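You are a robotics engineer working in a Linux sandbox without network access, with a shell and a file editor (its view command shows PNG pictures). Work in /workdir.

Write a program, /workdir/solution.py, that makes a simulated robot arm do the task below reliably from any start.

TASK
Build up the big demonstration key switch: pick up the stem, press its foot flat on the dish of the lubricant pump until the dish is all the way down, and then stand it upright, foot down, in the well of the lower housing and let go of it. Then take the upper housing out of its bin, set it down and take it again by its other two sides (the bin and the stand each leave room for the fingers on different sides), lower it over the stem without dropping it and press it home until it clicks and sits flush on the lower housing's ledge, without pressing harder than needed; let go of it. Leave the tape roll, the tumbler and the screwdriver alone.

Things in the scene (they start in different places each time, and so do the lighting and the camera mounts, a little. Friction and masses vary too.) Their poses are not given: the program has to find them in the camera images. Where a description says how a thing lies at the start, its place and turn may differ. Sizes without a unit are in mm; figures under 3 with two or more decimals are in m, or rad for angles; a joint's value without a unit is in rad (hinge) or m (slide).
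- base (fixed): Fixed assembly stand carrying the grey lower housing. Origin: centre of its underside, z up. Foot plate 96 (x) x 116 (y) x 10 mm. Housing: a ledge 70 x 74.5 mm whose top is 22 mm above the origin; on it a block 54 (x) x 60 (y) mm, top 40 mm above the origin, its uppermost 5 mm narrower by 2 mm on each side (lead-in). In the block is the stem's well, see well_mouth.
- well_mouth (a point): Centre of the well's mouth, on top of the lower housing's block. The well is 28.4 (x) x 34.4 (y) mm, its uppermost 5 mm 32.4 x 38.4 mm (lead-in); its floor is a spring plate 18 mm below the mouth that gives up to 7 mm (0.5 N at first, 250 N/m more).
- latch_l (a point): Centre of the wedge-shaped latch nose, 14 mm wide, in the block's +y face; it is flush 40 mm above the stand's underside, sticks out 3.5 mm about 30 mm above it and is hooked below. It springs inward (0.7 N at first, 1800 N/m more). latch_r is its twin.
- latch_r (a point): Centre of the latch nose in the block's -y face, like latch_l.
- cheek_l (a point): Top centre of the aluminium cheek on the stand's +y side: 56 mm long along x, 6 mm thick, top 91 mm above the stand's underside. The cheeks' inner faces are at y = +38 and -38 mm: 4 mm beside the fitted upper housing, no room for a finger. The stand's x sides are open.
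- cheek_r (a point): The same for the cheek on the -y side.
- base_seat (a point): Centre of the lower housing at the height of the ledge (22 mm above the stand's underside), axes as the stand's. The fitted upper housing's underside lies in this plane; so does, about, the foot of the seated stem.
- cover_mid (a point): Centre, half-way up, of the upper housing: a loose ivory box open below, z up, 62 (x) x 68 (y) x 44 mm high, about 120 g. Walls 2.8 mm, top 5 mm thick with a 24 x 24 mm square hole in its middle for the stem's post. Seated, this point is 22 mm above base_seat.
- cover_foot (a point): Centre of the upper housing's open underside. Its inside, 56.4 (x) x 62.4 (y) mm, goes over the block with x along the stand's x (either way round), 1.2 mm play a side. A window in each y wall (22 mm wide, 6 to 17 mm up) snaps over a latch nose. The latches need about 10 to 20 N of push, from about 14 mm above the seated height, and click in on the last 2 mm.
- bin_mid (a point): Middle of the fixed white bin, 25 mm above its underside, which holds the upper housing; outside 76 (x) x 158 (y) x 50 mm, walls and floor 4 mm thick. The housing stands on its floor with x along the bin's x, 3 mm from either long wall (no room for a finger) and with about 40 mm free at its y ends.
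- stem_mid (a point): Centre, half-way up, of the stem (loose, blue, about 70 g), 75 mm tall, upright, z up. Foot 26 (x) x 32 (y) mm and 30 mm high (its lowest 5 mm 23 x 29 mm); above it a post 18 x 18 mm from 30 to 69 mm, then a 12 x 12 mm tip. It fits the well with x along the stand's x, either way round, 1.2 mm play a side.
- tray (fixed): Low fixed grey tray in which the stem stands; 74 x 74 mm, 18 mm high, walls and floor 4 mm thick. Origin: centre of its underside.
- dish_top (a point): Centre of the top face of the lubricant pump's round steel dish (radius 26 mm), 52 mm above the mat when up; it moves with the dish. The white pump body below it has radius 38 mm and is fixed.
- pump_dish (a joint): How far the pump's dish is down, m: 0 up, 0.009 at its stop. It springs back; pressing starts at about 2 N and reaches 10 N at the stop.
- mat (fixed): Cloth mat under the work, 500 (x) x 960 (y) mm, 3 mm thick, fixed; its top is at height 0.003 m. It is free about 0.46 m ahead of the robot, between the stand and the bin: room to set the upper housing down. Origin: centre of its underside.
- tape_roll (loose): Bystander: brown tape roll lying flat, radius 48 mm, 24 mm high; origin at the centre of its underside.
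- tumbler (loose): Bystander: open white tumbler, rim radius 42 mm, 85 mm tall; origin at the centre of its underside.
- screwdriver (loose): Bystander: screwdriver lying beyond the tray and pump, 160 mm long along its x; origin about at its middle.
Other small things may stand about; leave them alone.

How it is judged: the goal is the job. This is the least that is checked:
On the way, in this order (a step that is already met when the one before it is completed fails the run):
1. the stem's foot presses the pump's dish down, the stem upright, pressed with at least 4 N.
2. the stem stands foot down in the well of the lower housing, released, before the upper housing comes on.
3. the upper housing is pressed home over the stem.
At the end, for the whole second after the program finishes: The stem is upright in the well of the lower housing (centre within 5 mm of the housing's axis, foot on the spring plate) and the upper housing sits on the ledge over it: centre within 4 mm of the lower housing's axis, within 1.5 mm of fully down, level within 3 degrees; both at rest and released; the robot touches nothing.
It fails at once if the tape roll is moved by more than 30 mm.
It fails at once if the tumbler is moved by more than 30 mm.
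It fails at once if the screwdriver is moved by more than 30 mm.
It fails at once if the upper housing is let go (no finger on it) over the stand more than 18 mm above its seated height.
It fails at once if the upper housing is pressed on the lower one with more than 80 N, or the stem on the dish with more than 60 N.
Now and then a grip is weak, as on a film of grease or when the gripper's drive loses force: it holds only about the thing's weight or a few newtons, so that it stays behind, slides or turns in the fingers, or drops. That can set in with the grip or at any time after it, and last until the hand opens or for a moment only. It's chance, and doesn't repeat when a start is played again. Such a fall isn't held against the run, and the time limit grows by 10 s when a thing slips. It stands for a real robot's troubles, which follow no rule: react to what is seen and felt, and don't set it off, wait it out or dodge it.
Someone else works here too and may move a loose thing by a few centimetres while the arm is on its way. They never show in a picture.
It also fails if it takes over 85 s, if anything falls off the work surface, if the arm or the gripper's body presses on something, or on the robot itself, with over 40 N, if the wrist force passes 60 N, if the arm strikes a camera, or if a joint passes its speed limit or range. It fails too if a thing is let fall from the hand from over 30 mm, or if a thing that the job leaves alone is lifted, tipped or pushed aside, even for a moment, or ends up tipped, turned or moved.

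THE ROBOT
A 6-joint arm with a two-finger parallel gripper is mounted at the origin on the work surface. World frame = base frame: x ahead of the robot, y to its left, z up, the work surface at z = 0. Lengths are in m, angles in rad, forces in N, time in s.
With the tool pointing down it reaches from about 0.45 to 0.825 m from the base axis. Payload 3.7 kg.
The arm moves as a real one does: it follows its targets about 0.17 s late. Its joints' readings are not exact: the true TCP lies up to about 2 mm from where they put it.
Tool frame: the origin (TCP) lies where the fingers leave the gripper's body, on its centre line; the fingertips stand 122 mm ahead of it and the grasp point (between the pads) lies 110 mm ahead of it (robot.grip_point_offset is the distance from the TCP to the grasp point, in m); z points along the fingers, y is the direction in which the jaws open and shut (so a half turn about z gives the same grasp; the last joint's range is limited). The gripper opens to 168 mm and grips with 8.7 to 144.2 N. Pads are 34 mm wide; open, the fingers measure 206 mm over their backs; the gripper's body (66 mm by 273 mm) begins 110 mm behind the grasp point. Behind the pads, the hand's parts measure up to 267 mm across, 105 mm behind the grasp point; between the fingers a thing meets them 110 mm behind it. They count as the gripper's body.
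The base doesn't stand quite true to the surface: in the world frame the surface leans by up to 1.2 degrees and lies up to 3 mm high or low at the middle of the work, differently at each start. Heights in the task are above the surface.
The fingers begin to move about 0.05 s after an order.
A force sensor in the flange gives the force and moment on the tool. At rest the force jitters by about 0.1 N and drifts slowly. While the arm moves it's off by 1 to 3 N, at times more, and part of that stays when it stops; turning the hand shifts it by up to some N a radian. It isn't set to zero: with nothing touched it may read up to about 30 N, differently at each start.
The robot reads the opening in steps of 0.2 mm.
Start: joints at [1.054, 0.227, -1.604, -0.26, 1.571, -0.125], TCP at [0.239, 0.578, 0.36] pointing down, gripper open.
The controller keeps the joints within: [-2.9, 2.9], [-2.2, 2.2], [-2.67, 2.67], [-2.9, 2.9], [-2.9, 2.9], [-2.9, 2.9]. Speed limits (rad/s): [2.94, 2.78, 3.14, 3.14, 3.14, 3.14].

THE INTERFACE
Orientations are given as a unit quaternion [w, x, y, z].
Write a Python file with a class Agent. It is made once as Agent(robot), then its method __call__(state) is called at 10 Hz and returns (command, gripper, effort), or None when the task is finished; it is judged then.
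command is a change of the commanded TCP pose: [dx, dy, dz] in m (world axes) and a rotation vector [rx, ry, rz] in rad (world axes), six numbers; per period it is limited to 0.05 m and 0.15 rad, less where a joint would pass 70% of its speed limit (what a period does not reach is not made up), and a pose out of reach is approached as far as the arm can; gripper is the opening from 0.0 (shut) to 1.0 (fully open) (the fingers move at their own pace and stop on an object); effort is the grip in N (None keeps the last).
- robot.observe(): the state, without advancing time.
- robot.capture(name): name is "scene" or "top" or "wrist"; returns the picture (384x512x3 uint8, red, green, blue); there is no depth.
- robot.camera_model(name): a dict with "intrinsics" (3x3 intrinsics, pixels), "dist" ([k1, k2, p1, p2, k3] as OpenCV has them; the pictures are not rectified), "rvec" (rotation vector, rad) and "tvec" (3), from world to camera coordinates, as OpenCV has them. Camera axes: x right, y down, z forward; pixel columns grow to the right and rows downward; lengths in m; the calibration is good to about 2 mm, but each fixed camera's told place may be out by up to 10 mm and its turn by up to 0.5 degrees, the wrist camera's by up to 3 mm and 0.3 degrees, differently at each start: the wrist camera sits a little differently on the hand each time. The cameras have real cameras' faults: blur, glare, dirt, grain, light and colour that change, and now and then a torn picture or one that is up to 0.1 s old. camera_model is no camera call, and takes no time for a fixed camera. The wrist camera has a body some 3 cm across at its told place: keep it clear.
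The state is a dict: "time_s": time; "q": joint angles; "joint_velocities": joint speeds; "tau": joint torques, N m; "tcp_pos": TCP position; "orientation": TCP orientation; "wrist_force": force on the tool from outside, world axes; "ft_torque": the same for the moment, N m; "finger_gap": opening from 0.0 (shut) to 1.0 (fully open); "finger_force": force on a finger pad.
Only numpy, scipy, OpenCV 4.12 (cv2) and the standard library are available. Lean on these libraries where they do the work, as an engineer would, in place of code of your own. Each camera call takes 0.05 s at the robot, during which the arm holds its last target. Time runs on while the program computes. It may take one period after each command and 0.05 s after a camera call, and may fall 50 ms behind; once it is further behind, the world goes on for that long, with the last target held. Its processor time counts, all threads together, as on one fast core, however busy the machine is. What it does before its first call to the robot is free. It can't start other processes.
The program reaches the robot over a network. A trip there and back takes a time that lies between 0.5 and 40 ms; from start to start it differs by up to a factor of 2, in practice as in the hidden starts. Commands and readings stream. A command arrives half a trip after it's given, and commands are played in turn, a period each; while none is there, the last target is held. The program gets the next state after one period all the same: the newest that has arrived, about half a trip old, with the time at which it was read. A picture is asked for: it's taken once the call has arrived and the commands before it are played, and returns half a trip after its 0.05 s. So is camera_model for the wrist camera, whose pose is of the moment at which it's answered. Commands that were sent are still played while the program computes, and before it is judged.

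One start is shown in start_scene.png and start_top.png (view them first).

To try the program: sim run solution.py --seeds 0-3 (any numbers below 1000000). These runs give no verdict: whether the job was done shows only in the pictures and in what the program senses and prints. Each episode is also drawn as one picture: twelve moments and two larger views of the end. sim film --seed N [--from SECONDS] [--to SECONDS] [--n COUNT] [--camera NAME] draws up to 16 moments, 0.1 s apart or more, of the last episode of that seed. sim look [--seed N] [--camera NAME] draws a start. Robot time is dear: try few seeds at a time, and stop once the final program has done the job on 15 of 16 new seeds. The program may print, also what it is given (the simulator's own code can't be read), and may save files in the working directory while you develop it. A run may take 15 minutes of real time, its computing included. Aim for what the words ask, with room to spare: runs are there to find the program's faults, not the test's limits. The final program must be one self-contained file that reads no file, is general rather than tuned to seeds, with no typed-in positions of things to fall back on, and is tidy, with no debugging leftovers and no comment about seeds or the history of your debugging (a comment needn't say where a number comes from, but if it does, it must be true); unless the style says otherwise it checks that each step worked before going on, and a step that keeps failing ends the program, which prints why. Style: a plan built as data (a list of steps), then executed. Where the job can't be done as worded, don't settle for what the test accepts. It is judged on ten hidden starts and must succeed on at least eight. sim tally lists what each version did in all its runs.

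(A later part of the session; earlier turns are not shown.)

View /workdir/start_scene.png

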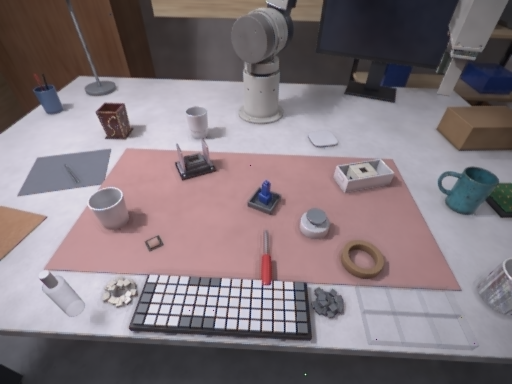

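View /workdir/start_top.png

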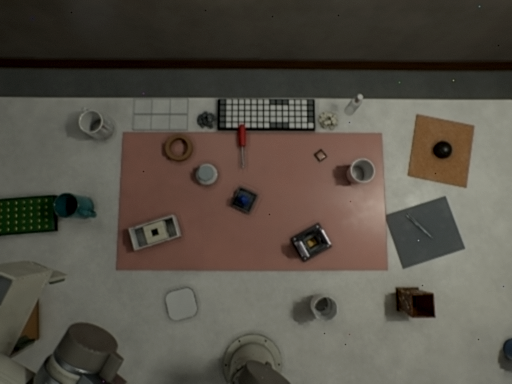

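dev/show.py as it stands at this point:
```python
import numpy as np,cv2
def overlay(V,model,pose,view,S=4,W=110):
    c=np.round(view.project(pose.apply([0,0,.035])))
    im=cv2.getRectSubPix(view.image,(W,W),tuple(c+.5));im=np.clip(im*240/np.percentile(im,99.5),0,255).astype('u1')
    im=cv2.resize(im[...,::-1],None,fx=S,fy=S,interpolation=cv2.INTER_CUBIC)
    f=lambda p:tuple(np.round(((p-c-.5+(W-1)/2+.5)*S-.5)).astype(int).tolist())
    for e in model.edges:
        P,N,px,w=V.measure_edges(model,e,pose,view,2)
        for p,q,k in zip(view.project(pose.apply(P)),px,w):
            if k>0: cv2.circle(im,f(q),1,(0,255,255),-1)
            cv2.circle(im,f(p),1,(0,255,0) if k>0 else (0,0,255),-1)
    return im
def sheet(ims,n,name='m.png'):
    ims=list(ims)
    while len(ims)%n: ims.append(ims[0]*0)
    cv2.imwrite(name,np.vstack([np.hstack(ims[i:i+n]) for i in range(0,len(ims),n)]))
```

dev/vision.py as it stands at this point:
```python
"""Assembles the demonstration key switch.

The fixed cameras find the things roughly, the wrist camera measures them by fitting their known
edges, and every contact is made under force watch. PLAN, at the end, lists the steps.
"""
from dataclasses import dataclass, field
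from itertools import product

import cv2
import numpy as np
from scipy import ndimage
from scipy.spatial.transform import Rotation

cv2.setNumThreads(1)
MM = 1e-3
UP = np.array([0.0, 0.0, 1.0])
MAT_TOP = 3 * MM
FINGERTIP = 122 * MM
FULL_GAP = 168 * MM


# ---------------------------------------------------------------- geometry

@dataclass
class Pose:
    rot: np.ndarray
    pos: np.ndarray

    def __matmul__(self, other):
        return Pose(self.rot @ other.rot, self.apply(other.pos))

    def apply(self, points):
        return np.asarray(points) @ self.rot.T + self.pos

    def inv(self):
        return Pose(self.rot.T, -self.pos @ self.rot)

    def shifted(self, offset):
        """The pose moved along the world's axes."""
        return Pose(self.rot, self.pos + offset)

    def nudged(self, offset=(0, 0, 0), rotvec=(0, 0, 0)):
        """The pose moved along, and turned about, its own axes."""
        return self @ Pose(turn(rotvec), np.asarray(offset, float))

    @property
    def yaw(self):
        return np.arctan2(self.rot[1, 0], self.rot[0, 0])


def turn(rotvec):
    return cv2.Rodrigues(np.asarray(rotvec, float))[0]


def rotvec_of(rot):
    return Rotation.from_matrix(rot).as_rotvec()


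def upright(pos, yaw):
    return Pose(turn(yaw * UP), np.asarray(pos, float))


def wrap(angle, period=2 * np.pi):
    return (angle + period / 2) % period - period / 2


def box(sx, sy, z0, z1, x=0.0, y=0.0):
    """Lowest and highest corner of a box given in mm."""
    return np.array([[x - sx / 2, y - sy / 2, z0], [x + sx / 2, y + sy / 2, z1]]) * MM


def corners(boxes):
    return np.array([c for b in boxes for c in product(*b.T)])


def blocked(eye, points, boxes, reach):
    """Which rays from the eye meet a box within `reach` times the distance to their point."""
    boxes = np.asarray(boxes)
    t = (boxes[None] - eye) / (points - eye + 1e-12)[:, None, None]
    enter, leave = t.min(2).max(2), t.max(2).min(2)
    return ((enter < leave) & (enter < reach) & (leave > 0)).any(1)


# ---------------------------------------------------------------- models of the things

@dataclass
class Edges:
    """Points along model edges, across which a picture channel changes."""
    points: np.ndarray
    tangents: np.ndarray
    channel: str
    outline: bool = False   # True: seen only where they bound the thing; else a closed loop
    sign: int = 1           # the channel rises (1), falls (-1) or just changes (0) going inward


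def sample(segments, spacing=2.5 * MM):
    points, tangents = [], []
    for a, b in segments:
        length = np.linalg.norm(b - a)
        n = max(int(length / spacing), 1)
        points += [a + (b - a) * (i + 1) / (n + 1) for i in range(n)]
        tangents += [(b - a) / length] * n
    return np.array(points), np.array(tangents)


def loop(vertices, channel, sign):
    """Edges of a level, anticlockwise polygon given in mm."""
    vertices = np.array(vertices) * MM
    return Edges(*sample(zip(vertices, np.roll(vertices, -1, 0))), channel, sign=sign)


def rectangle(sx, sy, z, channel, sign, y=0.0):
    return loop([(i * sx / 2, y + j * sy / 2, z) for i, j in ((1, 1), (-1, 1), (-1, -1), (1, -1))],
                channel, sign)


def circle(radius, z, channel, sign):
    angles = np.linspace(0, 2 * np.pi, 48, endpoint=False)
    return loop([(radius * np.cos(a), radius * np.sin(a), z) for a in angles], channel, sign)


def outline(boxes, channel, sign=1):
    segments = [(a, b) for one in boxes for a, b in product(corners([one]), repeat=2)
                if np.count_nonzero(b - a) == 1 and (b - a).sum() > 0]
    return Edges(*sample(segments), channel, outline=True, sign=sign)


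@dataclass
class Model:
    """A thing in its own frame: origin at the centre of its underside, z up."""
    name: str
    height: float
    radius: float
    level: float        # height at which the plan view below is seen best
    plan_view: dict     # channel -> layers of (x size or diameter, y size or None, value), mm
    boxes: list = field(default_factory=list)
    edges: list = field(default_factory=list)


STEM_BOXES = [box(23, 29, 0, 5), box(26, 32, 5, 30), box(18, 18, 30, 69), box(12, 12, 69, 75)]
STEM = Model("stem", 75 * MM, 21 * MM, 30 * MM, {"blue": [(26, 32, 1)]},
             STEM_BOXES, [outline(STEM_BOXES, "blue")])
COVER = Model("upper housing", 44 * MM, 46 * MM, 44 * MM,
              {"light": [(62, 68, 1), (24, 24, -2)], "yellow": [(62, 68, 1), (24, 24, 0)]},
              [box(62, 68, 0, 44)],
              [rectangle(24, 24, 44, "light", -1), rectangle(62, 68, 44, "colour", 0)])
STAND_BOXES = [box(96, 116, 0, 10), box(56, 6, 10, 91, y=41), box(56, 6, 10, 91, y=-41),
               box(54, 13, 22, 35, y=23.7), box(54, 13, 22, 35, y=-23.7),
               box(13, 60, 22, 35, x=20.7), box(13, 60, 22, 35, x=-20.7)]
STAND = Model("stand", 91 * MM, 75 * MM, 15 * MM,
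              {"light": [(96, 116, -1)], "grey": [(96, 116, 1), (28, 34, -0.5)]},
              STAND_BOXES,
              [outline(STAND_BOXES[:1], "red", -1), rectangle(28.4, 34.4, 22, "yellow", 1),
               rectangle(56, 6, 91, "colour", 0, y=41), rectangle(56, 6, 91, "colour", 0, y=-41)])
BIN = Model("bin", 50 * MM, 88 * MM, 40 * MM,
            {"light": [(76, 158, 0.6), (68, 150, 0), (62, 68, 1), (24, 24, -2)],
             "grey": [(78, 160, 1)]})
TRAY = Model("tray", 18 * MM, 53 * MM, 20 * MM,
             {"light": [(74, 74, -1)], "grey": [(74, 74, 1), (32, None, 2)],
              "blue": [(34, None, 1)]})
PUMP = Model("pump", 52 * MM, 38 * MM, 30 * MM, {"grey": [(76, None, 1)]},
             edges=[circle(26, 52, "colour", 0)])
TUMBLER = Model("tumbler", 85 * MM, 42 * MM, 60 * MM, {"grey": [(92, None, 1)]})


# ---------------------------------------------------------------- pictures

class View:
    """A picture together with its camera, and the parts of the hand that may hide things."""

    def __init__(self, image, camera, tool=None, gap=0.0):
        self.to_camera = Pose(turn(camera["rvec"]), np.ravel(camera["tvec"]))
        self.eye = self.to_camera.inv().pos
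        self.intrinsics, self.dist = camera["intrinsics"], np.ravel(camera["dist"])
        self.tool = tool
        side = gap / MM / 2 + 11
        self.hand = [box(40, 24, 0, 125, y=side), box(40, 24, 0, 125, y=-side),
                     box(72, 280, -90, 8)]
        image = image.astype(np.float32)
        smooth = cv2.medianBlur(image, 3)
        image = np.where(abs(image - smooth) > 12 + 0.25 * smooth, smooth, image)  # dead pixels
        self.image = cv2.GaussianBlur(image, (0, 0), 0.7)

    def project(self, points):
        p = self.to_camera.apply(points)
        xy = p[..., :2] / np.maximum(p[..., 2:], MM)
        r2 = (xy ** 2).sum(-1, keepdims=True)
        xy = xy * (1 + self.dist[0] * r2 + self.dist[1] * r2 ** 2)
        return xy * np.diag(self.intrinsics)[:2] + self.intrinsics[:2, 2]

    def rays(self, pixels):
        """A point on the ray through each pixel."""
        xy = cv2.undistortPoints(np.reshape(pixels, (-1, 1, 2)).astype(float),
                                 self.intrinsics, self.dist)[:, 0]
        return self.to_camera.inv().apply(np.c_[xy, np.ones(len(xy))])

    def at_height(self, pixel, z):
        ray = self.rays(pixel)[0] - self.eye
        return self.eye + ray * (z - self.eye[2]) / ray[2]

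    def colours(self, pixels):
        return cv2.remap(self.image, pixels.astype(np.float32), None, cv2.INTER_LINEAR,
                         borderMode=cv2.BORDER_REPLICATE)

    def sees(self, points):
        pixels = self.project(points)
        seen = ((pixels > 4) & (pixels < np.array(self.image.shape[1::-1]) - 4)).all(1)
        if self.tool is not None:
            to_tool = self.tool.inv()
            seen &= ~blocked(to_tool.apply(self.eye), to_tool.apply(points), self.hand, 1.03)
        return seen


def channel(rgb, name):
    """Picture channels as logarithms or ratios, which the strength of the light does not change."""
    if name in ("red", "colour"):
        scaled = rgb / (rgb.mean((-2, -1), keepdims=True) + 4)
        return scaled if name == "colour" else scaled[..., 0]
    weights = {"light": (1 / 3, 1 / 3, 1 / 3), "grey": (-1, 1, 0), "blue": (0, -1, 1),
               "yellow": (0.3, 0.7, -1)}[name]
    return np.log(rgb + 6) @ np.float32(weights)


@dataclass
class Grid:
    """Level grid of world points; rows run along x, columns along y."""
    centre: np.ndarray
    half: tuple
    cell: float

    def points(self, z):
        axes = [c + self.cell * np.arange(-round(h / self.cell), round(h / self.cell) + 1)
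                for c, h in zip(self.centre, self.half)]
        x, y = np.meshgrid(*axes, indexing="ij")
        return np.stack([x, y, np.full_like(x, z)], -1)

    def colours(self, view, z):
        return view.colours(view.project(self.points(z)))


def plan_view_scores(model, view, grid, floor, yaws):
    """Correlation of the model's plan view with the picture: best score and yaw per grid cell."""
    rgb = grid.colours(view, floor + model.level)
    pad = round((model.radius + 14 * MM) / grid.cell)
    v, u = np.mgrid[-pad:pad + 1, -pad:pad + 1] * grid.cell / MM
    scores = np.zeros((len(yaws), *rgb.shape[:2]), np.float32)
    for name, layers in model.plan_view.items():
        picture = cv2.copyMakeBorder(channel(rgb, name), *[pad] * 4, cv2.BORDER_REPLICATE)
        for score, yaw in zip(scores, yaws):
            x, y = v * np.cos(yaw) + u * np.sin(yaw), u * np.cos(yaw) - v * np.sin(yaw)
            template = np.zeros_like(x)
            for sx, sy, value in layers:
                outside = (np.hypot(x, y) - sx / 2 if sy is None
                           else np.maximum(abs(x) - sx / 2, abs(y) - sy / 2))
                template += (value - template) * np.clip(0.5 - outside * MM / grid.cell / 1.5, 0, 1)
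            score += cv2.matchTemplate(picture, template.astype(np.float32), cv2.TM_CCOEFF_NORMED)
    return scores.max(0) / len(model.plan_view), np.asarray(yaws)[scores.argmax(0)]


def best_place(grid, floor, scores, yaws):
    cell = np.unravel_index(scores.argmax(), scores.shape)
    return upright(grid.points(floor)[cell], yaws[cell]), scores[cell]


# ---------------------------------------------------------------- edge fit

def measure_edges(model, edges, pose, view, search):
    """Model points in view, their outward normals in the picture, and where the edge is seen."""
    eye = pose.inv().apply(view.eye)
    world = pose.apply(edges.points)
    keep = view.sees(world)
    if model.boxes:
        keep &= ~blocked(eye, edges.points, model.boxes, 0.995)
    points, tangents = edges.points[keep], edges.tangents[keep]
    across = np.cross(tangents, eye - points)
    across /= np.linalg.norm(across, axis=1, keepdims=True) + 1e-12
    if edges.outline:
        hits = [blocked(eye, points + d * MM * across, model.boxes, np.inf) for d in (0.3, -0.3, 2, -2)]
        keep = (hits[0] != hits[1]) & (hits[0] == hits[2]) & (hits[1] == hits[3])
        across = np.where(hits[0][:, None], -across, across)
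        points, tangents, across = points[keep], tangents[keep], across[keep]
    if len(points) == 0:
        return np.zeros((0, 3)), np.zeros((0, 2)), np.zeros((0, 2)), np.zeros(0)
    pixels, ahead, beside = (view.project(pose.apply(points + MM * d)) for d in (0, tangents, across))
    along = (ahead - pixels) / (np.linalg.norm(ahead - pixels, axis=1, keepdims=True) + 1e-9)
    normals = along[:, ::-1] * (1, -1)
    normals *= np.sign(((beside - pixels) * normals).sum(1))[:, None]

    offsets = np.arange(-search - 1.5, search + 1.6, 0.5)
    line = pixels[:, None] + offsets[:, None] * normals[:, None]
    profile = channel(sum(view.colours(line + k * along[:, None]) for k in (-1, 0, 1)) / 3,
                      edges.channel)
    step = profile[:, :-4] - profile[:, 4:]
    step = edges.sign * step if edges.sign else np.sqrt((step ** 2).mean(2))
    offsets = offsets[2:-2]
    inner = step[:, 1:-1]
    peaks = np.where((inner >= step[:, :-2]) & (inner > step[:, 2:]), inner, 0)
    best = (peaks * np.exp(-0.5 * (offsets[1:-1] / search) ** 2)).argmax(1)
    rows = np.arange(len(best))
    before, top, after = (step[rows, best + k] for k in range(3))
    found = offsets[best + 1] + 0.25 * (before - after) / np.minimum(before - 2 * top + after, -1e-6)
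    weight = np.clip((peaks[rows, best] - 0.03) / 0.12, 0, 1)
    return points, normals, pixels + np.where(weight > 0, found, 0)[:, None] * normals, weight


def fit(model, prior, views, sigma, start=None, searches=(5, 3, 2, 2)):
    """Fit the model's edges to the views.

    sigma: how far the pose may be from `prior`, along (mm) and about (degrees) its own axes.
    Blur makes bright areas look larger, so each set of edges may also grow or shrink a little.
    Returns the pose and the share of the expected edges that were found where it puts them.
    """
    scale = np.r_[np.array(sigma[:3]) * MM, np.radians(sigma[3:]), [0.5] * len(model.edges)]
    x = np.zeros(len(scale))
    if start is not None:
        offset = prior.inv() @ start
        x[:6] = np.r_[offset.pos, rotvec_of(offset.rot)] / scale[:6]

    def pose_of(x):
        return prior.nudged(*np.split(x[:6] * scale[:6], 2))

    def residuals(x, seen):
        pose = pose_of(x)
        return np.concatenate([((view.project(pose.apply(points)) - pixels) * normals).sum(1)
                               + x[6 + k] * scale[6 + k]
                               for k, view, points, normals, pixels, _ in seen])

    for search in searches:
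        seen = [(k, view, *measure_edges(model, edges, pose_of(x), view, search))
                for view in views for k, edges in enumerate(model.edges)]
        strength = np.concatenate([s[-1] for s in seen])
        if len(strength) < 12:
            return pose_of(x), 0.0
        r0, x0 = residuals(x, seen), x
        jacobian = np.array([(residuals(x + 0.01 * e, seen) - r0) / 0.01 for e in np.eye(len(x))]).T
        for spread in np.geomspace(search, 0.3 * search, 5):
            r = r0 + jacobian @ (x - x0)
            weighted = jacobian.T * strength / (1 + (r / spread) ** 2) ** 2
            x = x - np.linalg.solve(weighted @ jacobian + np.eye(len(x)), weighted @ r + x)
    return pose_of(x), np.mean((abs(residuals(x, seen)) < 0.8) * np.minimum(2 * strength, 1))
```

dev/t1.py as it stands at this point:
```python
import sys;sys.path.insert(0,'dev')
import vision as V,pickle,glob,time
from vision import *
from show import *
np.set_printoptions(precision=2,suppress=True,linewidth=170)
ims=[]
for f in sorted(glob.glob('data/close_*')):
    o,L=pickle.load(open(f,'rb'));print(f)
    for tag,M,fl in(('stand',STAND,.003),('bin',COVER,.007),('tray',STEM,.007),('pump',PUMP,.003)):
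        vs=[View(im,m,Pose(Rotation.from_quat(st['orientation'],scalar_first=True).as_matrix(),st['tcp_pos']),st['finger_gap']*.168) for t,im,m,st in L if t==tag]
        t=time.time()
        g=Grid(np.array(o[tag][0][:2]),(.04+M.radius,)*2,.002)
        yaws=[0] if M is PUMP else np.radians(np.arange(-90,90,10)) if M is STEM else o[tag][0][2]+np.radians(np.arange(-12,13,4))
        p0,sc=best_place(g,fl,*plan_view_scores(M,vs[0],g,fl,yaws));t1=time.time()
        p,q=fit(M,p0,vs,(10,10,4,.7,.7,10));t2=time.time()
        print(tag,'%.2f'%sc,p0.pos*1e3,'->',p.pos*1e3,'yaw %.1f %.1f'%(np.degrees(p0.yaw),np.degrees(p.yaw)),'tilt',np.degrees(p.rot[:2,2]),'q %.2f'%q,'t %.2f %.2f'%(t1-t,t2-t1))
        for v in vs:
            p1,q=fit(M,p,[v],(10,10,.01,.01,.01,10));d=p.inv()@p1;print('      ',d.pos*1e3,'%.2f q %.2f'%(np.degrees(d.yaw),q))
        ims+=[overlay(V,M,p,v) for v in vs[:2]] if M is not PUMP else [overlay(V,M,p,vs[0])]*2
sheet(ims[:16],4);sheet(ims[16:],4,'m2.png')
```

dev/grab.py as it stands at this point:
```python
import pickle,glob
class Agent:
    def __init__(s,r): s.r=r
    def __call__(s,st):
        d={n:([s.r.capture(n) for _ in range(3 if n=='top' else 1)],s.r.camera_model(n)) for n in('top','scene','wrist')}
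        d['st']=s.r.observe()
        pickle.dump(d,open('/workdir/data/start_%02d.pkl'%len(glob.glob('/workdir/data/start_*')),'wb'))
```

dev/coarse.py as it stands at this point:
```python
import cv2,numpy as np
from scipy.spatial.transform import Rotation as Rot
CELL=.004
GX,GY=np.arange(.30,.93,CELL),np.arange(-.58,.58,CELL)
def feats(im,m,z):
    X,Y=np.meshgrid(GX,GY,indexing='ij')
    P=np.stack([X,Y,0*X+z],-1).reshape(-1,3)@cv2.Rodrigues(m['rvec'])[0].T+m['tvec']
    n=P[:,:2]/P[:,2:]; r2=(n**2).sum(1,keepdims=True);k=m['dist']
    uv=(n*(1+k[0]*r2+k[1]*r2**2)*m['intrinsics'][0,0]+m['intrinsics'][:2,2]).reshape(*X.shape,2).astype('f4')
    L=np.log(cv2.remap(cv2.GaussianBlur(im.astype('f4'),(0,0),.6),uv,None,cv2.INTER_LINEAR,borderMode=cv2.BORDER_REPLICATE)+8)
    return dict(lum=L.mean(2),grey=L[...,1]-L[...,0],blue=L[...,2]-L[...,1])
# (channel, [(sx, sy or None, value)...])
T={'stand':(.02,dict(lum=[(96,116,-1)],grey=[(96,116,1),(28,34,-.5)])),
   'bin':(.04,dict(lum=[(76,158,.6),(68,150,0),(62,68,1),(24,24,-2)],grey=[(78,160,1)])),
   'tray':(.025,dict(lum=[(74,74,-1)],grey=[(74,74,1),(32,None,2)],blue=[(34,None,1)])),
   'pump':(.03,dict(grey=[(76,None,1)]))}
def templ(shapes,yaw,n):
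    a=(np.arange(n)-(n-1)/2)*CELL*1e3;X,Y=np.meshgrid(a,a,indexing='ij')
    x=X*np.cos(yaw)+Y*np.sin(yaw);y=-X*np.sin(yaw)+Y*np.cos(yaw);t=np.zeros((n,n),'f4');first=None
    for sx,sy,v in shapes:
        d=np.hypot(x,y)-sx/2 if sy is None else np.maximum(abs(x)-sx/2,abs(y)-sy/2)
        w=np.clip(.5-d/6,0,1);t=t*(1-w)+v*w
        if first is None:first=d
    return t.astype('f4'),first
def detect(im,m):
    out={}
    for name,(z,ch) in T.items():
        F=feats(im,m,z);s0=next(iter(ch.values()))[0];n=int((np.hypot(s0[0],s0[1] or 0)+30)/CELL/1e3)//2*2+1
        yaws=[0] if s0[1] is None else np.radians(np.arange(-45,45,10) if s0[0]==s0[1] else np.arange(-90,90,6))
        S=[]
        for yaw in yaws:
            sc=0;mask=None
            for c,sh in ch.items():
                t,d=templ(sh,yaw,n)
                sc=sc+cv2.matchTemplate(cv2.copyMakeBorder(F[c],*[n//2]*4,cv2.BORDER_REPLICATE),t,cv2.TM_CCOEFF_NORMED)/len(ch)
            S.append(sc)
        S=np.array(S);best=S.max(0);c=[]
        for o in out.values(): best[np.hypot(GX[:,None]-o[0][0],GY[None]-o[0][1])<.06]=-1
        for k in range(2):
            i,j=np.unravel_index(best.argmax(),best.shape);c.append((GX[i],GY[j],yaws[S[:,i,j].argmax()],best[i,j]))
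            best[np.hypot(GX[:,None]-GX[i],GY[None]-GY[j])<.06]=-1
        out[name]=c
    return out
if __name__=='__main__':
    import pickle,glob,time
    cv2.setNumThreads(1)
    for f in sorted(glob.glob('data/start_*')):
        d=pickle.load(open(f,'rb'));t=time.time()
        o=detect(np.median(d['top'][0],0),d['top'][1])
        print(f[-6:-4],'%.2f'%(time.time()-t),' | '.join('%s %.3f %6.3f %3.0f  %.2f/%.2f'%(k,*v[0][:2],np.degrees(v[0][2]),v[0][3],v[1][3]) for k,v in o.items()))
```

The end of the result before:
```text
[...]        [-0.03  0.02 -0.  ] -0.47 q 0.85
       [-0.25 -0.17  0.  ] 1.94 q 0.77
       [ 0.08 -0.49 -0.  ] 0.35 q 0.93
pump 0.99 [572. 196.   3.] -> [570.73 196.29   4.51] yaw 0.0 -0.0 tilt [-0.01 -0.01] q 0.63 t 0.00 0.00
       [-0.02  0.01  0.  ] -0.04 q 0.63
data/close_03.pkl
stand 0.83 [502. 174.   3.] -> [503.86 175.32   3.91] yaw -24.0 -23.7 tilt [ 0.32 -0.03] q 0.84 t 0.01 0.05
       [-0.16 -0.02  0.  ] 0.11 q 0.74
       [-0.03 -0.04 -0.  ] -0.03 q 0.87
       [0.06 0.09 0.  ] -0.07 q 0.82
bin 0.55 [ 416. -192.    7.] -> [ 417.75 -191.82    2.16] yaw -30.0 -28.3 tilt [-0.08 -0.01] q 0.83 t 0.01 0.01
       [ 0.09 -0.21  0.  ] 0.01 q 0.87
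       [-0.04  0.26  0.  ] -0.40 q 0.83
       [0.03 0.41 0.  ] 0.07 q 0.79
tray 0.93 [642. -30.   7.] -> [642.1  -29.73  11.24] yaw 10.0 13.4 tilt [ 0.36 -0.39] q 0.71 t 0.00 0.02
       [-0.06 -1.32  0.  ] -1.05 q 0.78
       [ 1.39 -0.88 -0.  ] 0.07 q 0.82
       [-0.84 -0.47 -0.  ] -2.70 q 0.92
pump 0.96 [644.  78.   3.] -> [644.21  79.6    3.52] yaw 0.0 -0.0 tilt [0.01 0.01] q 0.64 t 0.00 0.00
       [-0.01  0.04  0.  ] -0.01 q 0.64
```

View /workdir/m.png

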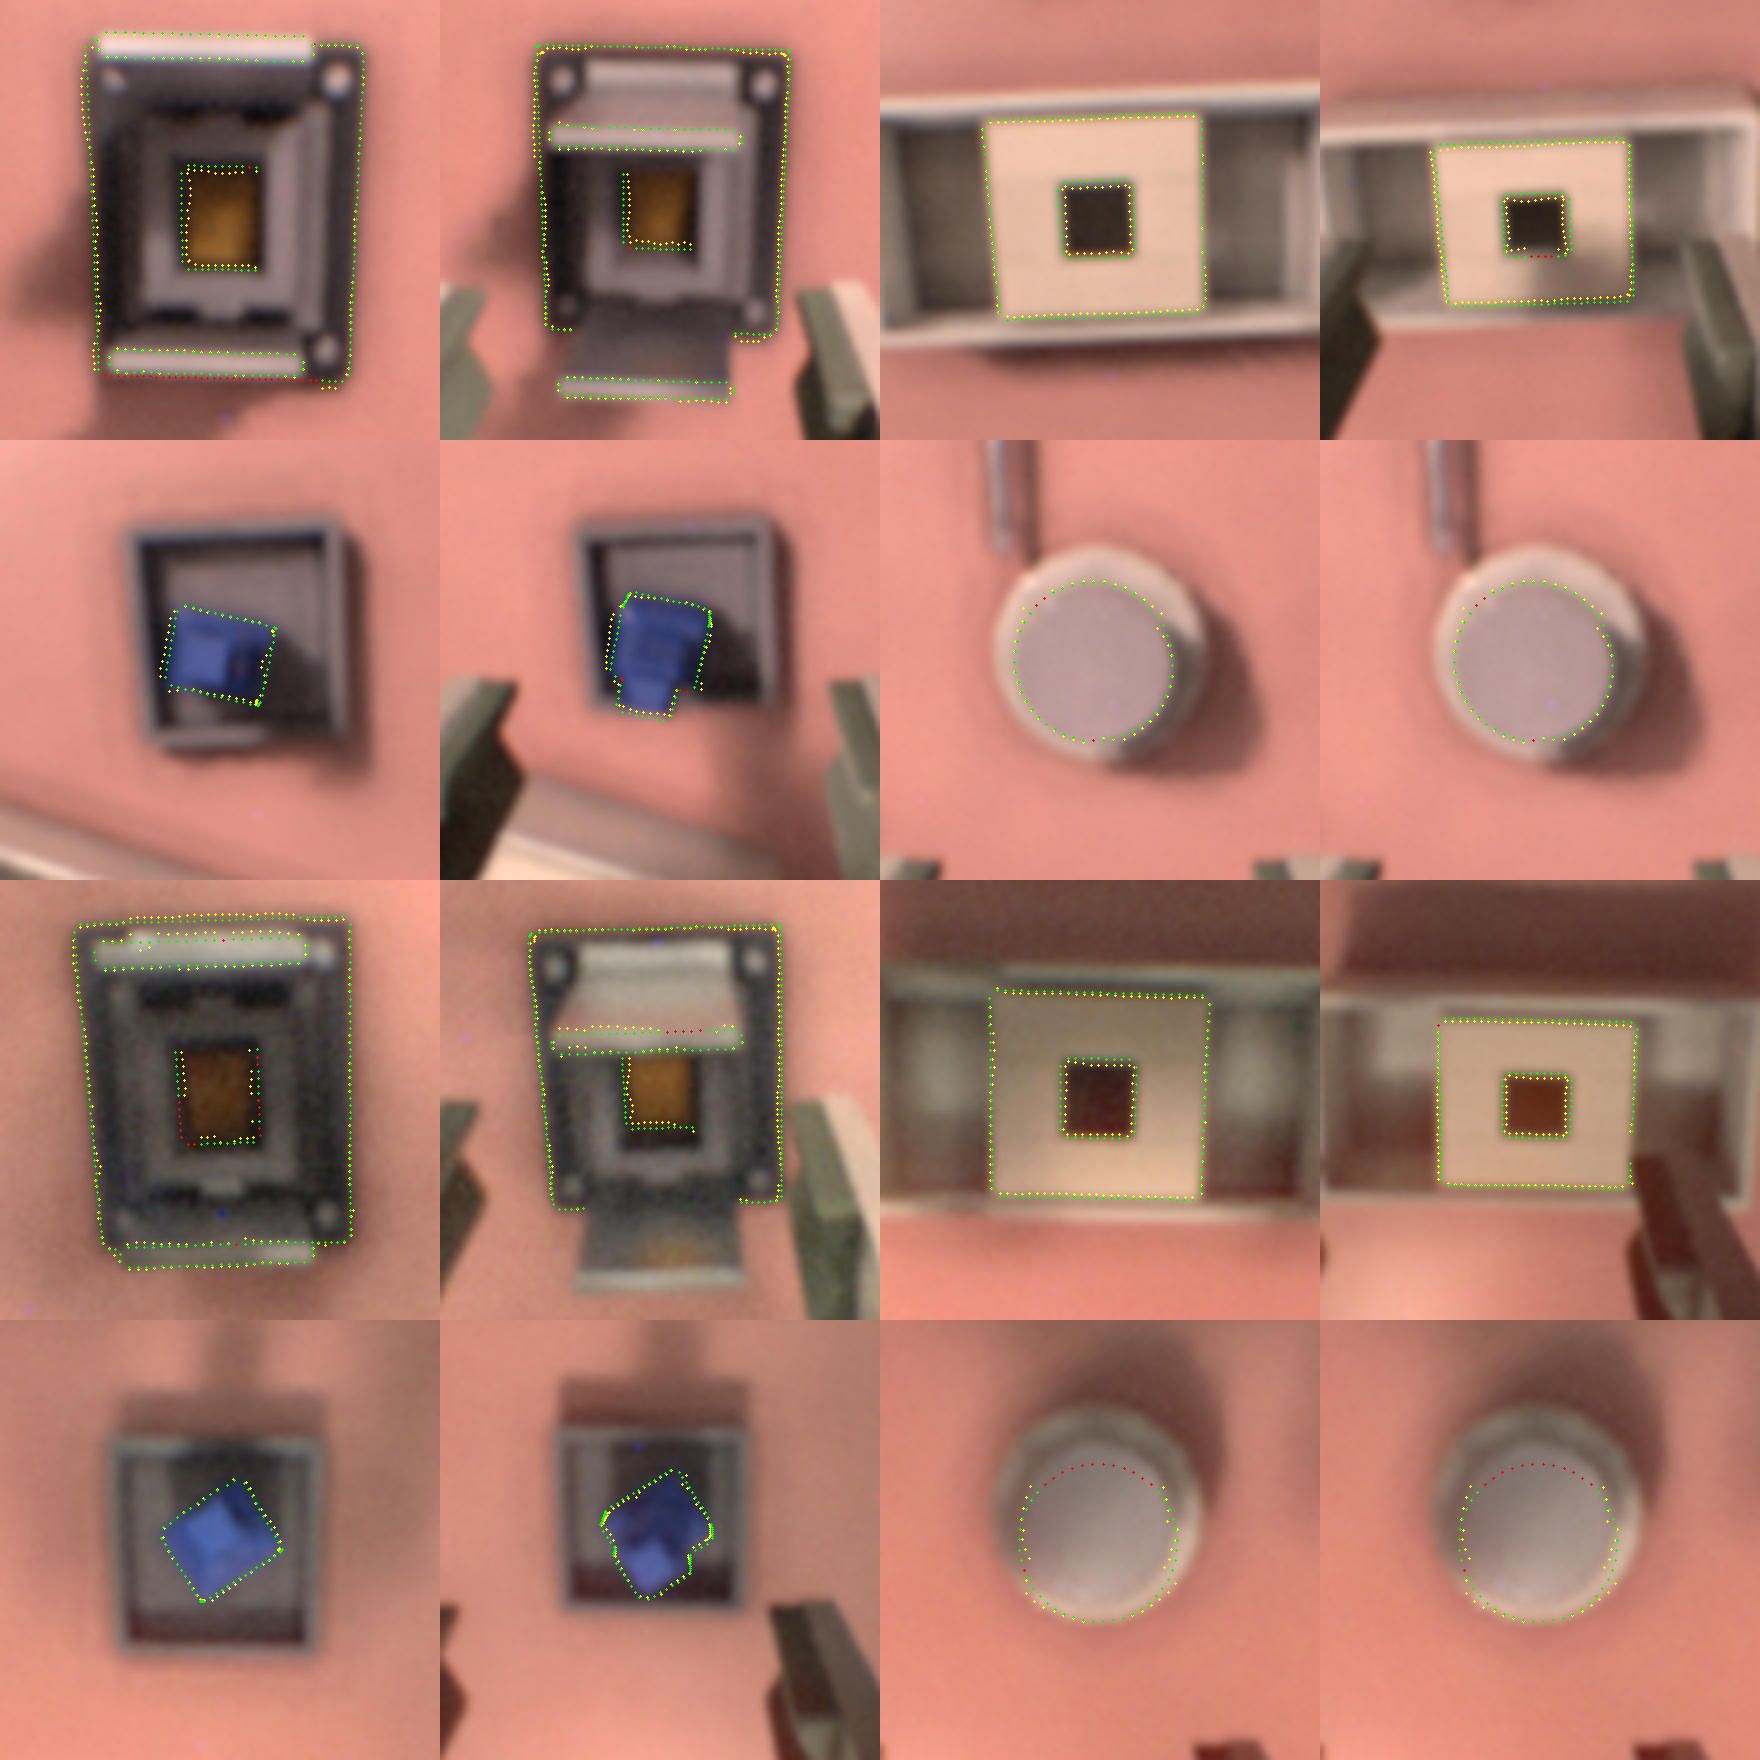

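```bash
cd /workdir; python3 - <<'E'
s=open('dev/vision.py').read()
a=s.index('def channel(');b=s.index('@dataclass\nclass Grid')
s=s[:a]+'''CHANNELS = {"light": (1 / 3, 1 / 3, 1 / 3), "red": (1, 0, 0), "grey": (-1, 1, 0),
            "blue": (0, -1, 1), "yellow": (0.3, 0.7, -1), "colour": np.eye(3)}


def ratio_channel(rgb, name):
    """A channel of the picture's logarithm: the strength of the light only shifts it."""
    return np.log(rgb + 6) @ np.float32(CHANNELS[name])


'''+s[b:]
s=s.replace("copyMakeBorder(channel(rgb, name),","copyMakeBorder(ratio_channel(rgb, name),")
s=s.replace('''    profile = channel(sum(view.colours(line + k * along[:, None]) for k in (-1, 0, 1)) / 3,
                      edges.channel)
''','''    rgb = sum(view.colours(line + k * along[:, None]) for k in (-1, 0, 1)) / 3
    profile = rgb / (rgb.mean((1, 2), keepdims=True) + 4) @ CHANNELS[edges.channel]
''')
s=s.replace('''{"grey": [(76, None, 1)]},
             edges=[circle(26, 52, "colour", 0)])''','''{"grey": [(76, None, 1)]})''')
a=s.index('def circle(');b=s.index('def outline(');s=s[:a]+s[b:]
s+='''

# ---------------------------------------------------------------- survey by the fixed cameras

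TABLE = Grid(np.array([0.6, 0.0]), (0.34, 0.6), 4 * MM)     # all that the arm can reach


def mat_mask(view):
    """The cells of TABLE that lie on the mat, which is the largest red area."""
    redness = -ratio_channel(TABLE.colours(view, MAT_TOP), "grey")
    low, high = np.percentile(redness, (15, 70))
    red = ndimage.binary_opening(redness > 0.6 * low + 0.4 * high, iterations=3)
    labels, _ = ndimage.label(red)
    largest = labels == np.bincount(labels[red]).argmax()
    hull = cv2.convexHull(cv2.findNonZero(largest.astype(np.uint8)))
    return cv2.fillConvexPoly(np.zeros(red.shape, np.uint8), hull, 1) > 0


def survey_things(top, scene):
    """Rough poses of the fixed things, and their scores; both cameras vote."""
    on_mat = mat_mask(top) | mat_mask(scene)
    xy = TABLE.points(MAT_TOP)[..., :2]
    found = {}
    for model, period in ((STAND, 180), (BIN, 180), (TRAY, 90), (PUMP, 1), (TUMBLER, 1)):
        yaws = np.radians(np.arange(0, period, 7.5) - period // 2)
        scores, yaw = plan_view_scores(model, top, TABLE, MAT_TOP, yaws)
        second, _ = plan_view_scores(model, scene, TABLE, MAT_TOP, yaws[::2])
        scores = (2 * scores + ndimage.maximum_filter(second, 7)) / 3
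        found[model.name] = best_place(TABLE, MAT_TOP, np.where(on_mat, scores, -1), yaw)
        on_mat &= np.linalg.norm(xy - found[model.name][0].pos[:2], axis=2) > 0.06
    return found
'''
open('dev/vision.py','w').write(s)
s=open('dev/t1.py').read()
s=s.replace(",('pump',PUMP,.003)","").replace("ims[:16],4","ims[:12],4").replace("ims[16:],4","ims[12:],4")
open('dev/t1.py','w').write(s)
E
python3 dev/t1.py
cat > dev/t2.py <<'E'
import sys;sys.path.insert(0,'dev')
import vision as V,pickle,glob,time
from vision import *
from show import *
ims=[]
for f in sorted(glob.glob('data/start_*')):
    d=pickle.load(open(f,'rb'));t=time.time()
    top,scene=[View(np.median(d[n][0],0),d[n][1]) for n in('top','scene')]
    o=survey_things(top,scene)
    print(f[-6:-4],'%.2f'%(time.time()-t),' | '.join('%s %.3f %6.3f %3.0f  %.2f'%(k,*v[0].pos[:2],np.degrees(v[0].yaw),v[1]) for k,v in o.items()))
    im=TABLE.colours(top,.02).astype('u1')[...,::-1].copy()
    im[~(mat_mask(top)|mat_mask(scene))]//=2
    for k,(p,s) in o.items():
        c=(p.pos[:2]-TABLE.points(0)[0,0,:2])/.004;cv2.putText(im,k[:2],(int(c[1])-5,int(c[0])+3),0,.4,(0,255,0))
    ims.append(im)
sheet(ims,5,'m2.png')
E
python3 dev/t2.py
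```

View /workdir/m2.png

```text
data/close_00.pkl
stand 0.82 [ 562. -274.    3.] -> [ 562.57 -272.53   -0.97] yaw 6.0 4.8 tilt [-0.42 -0.5 ] q 0.80 t 0.01 0.05
       [ 0.39  0.04 -0.  ] -0.10 q 0.77
       [-0.31 -0.17 -0.  ] 0.10 q 0.87
       [-0.32  0.39 -0.  ] 0.30 q 0.75
bin 0.40 [578. 146.   7.] -> [577.76 144.76   7.94] yaw -18.0 -16.0 tilt [-0.93  0.25] q 0.84 t 0.01 0.01
       [-0.06 -0.3  -0.  ] -0.00 q 0.94
       [ 0.09  0.29 -0.  ] -0.90 q 0.70
       [-0.17  0.21 -0.  ] 0.27 q 0.84
tray 0.93 [696. 118.   7.] -> [696.36 116.35  12.83] yaw -10.0 -7.0 tilt [ 0.36 -0.28] q 0.95 t 0.00 0.02
       [-0.01  0.55 -0.  ] 0.18 q 0.98
       [ 0.48  0.09 -0.  ] -0.86 q 0.86
       [-0.55 -0.44 -0.  ] 1.05 q 1.00
data/close_01.pkl
stand 0.87 [ 452. -330.    3.] -> [ 449.45 -326.69    4.61] yaw 28.0 25.7 tilt [ 1.35 -0.09] q 0.77 t 0.01 0.05
       [-0.08  0.32  0.  ] 0.17 q 0.72
       [-0.48  0.48 -0.  ] -0.41 q 0.77
       [ 0.2  -0.34  0.  ] 0.02 q 0.84
bin 0.28 [516. 378.   7.] -> [515.6  378.29   8.59] yaw 0.0 -1.2 tilt [-0.36  0.05] q 0.88 t 0.01 0.01
       [-0.07 -0.27 -0.  ] 0.03 q 0.92
       [-0.14  0.24 -0.  ] -0.01 q 0.89
       [ 0.21 -0.04 -0.  ] 0.38 q 0.85
tray 0.96 [ 646. -136.    7.] -> [ 645.45 -135.03   10.81] yaw 0.0 -2.3 tilt [ 1.22 -0.64] q 0.93 t 0.00 0.02
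       [ 0.27 -0.55 -0.  ] 0.32 q 0.97
       [ 0.    0.03 -0.  ] 0.27 q 1.00
       [-0.91 -0.31 -0.  ] -0.58 q 0.88
data/close_02.pkl
stand 0.87 [508. 328.   3.] -> [507.11 327.27   2.4 ] yaw -24.0 -23.9 tilt [0.6  0.71] q 0.84 t 0.01 0.05
       [ 0.04 -0.01 -0.  ] -0.04 q 0.86
       [-0.16  0.01  0.  ] 0.08 q 0.88
       [ 0.03 -0.3  -0.  ] 0.03 q 0.76
bin 0.43 [ 504. -166.    7.] -> [ 504.01 -166.38    7.96] yaw 10.0 8.3 tilt [ 0.07 -0.01] q 0.80 t 0.01 0.01
       [-0.06  0.18 -0.  ] 0.80 q 0.96
       [ 0.33 -0.37  0.  ] -0.09 q 0.75
       [ 0.11 -0.2  -0.  ] -0.22 q 0.75
tray 0.95 [648. -88.   7.] -> [646.83 -88.79  10.66] yaw -50.0 -45.8 tilt [0.53 0.17] q 0.89 t 0.00 0.02
       [-0.   0.1 -0. ] -0.57 q 0.94
       [-0.15 -0.07 -0.  ] 0.93 q 0.89
       [-0.   -0.81 -0.  ] -0.26 q 0.91
data/close_03.pkl
stand 0.83 [502. 174.   3.] -> [503.84 175.23   3.93] yaw -24.0 -23.8 tilt [0.36 0.02] q 0.82 t 0.01 0.05
       [-0.2  -0.04  0.  ] 0.11 q 0.72
       [-0.01 -0.04 -0.  ] -0.04 q 0.88
       [0.03 0.13 0.  ] -0.06 q 0.82
bin 0.55 [ 416. -192.    7.] -> [ 417.8  -191.82    2.36] yaw -30.0 -28.3 tilt [-0.11 -0.04] q 0.85 t 0.01 0.01
       [-0.02 -0.29  0.  ] -0.02 q 0.84
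       [-0.14  0.25  0.  ] -0.42 q 0.83
       [-0.02  0.21  0.  ] 0.09 q 0.83
tray 0.93 [642. -30.   7.] -> [641.86 -29.95   9.58] yaw 10.0 12.9 tilt [ 0.57 -0.52] q 0.75 t 0.00 0.02
       [ 0.14 -0.94 -0.  ] 0.46 q 0.90
       [ 0.35  0.09 -0.  ] 1.22 q 0.88
       [-0.59  0.01 -0.  ] -1.13 q 0.92
00 0.21 stand 0.448 -0.312  23  0.79 | bin 0.508  0.388   0  0.54 | tray 0.640 -0.124 -38  0.82 | pump 0.544  0.176   0  0.92 | tumbler 0.664 -0.384   0  0.73
01 0.20 stand 0.564 -0.284   0  0.72 | bin 0.580  0.140 -15  0.68 | tray 0.700  0.104   7  0.79 | pump 0.644 -0.072   0  0.93 | tumbler 0.680 -0.424   0  0.59
02 0.20 stand 0.516  0.176 -23  0.72 | bin 0.428 -0.192 -30  0.65 | tray 0.656 -0.032  -7  0.83 | pump 0.656  0.080   0  0.93 | tumbler 0.676 -0.404   0  0.60
03 0.20 stand 0.620  0.316 -30  0.69 | bin 0.484 -0.200  -7  0.71 | tray 0.624  0.056  30  0.75 | pump 0.532 -0.012   0  0.91 | tumbler 0.740 -0.368   0  0.76
04 0.20 stand 0.508  0.332 -23  0.73 | bin 0.496 -0.168   7  0.69 | tray 0.640 -0.088 -23  0.75 | pump 0.568  0.196   0  0.94 | tumbler 0.656 -0.396   0  0.77
05 0.20 stand 0.464  0.232  -7  0.70 | bin 0.496 -0.172 -23  0.72 | tray 0.612  0.024 -38  0.82 | pump 0.692  0.172   0  0.95 | tumbler 0.704 -0.396   0  0.80
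06 0.21 stand 0.420 -0.300 -15  0.74 | bin 0.548  0.276 -38  0.72 | tray 0.708  0.064   7  0.85 | pump 0.656 -0.060   0  0.94 | tumbler 0.656 -0.360   0  0.89
07 0.21 stand 0.560 -0.332 -15  0.69 | bin 0.484  0.196  30  0.71 | tray 0.636  0.148   0  0.83 | pump 0.660 -0.180   0  0.93 | tumbler 0.708 -0.396   0  0.76
08 0.21 stand 0.528  0.272 -23  0.72 | bin 0.456 -0.212  45  0.78 | tray 0.636 -0.080   7  0.82 | pump 0.648  0.144   0  0.94 | tumbler 0.652 -0.388   0  0.81
09 0.21 stand 0.600 -0.348  15  0.75 | bin 0.452  0.160  38  0.66 | tray 0.584  0.004  -7  0.84 | pump 0.668  0.112   0  0.95 | tumbler 0.488  0.112   0  0.55
10 0.22 stand 0.500  0.284  15  0.67 | bin 0.520 -0.268   0  0.69 | tray 0.696  0.176 -23  0.82 | pump 0.584 -0.084   0  0.94 | tumbler 0.696 -0.408   0  0.63
11 0.21 stand 0.472  0.352 -30  0.74 | bin 0.600 -0.240  -7  0.55 | tray 0.512 -0.160 -15  0.75 | pump 0.596 -0.044   0  0.92 | tumbler 0.696 -0.416   0  0.66
12 0.21 stand 0.464 -0.280 -15  0.75 | bin 0.596  0.272 -23  0.68 | tray 0.668  0.076 -23  0.82 | pump 0.640 -0.148   0  0.94 | tumbler 0.732 -0.360   0  0.82
13 0.21 stand 0.408 -0.224  -7  0.65 | bin 0.604  0.308  30  0.74 | tray 0.556 -0.140 -23  0.84 | pump 0.688 -0.016   0  0.94 | tumbler 0.636  0.256   0  0.56
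14 0.20 stand 0.520 -0.348  23  0.74 | bin 0.620  0.296   0  0.72 | tray 0.564  0.012 -15  0.84 | pump 0.540 -0.136   0  0.90 | tumbler 0.716 -0.388   0  0.74
15 0.20 stand 0.436  0.312 -30  0.77 | bin 0.412 -0.208 -15  0.55 | tray 0.644 -0.100  15  0.83 | pump 0.660  0.088   0  0.93 | tumbler 0.424 -0.148   0  0.45
16 0.20 stand 0.504  0.392  -7  0.57 | bin 0.496 -0.352   7  0.64 | tray 0.580 -0.184  15  0.79 | pump 0.652  0.064   0  0.92 | tumbler 0.696 -0.380   0  0.88
17 0.20 stand 0.536  0.328  -7  0.74 | bin 0.424 -0.348 -15  0.55 | tray 0.520  0.172 -30  0.83 | pump 0.660 -0.056   0  0.93 | tumbler 0.628 -0.432   0  0.51
18 0.21 stand 0.496 -0.352 -23  0.70 | bin 0.564  0.324  -7  0.68 | tray 0.540 -0.128   7  0.81 | pump 0.540  0.132   0  0.93 | tumbler 0.724 -0.364   0  0.86
19 0.20 stand 0.424 -0.156 -23  0.64 | bin 0.520  0.192 -30  0.71 | tray 0.648 -0.056  -7  0.81 | pump 0.676  0.096   0  0.94 | tumbler 0.716 -0.368   0  0.79
20 0.21 stand 0.404 -0.356   0  0.63 | bin 0.452  0.232  23  0.66 | tray 0.544  0.060  -7  0.84 | pump 0.668 -0.192   0  0.91 | tumbler 0.668 -0.376   0  0.82
21 0.21 stand 0.540 -0.232   7  0.71 | bin 0.556  0.284  45  0.71 | tray 0.664 -0.204   7  0.78 | pump 0.664  0.072   0  0.92 | tumbler 0.592  0.236   0  0.56
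22 0.21 stand 0.604  0.172 -23  0.69 | bin 0.424 -0.184   0  0.55 | tray 0.536  0.000  38  0.85 | pump 0.716 -0.112   0  0.92 | tumbler 0.688 -0.372   0  0.78
23 0.21 stand 0.524  0.220 -23  0.65 | bin 0.452 -0.220 -23  0.65 | tray 0.680 -0.180  -7  0.56 | pump 0.636  0.144   0  0.92 | tumbler 0.476 -0.164   0  0.55
```

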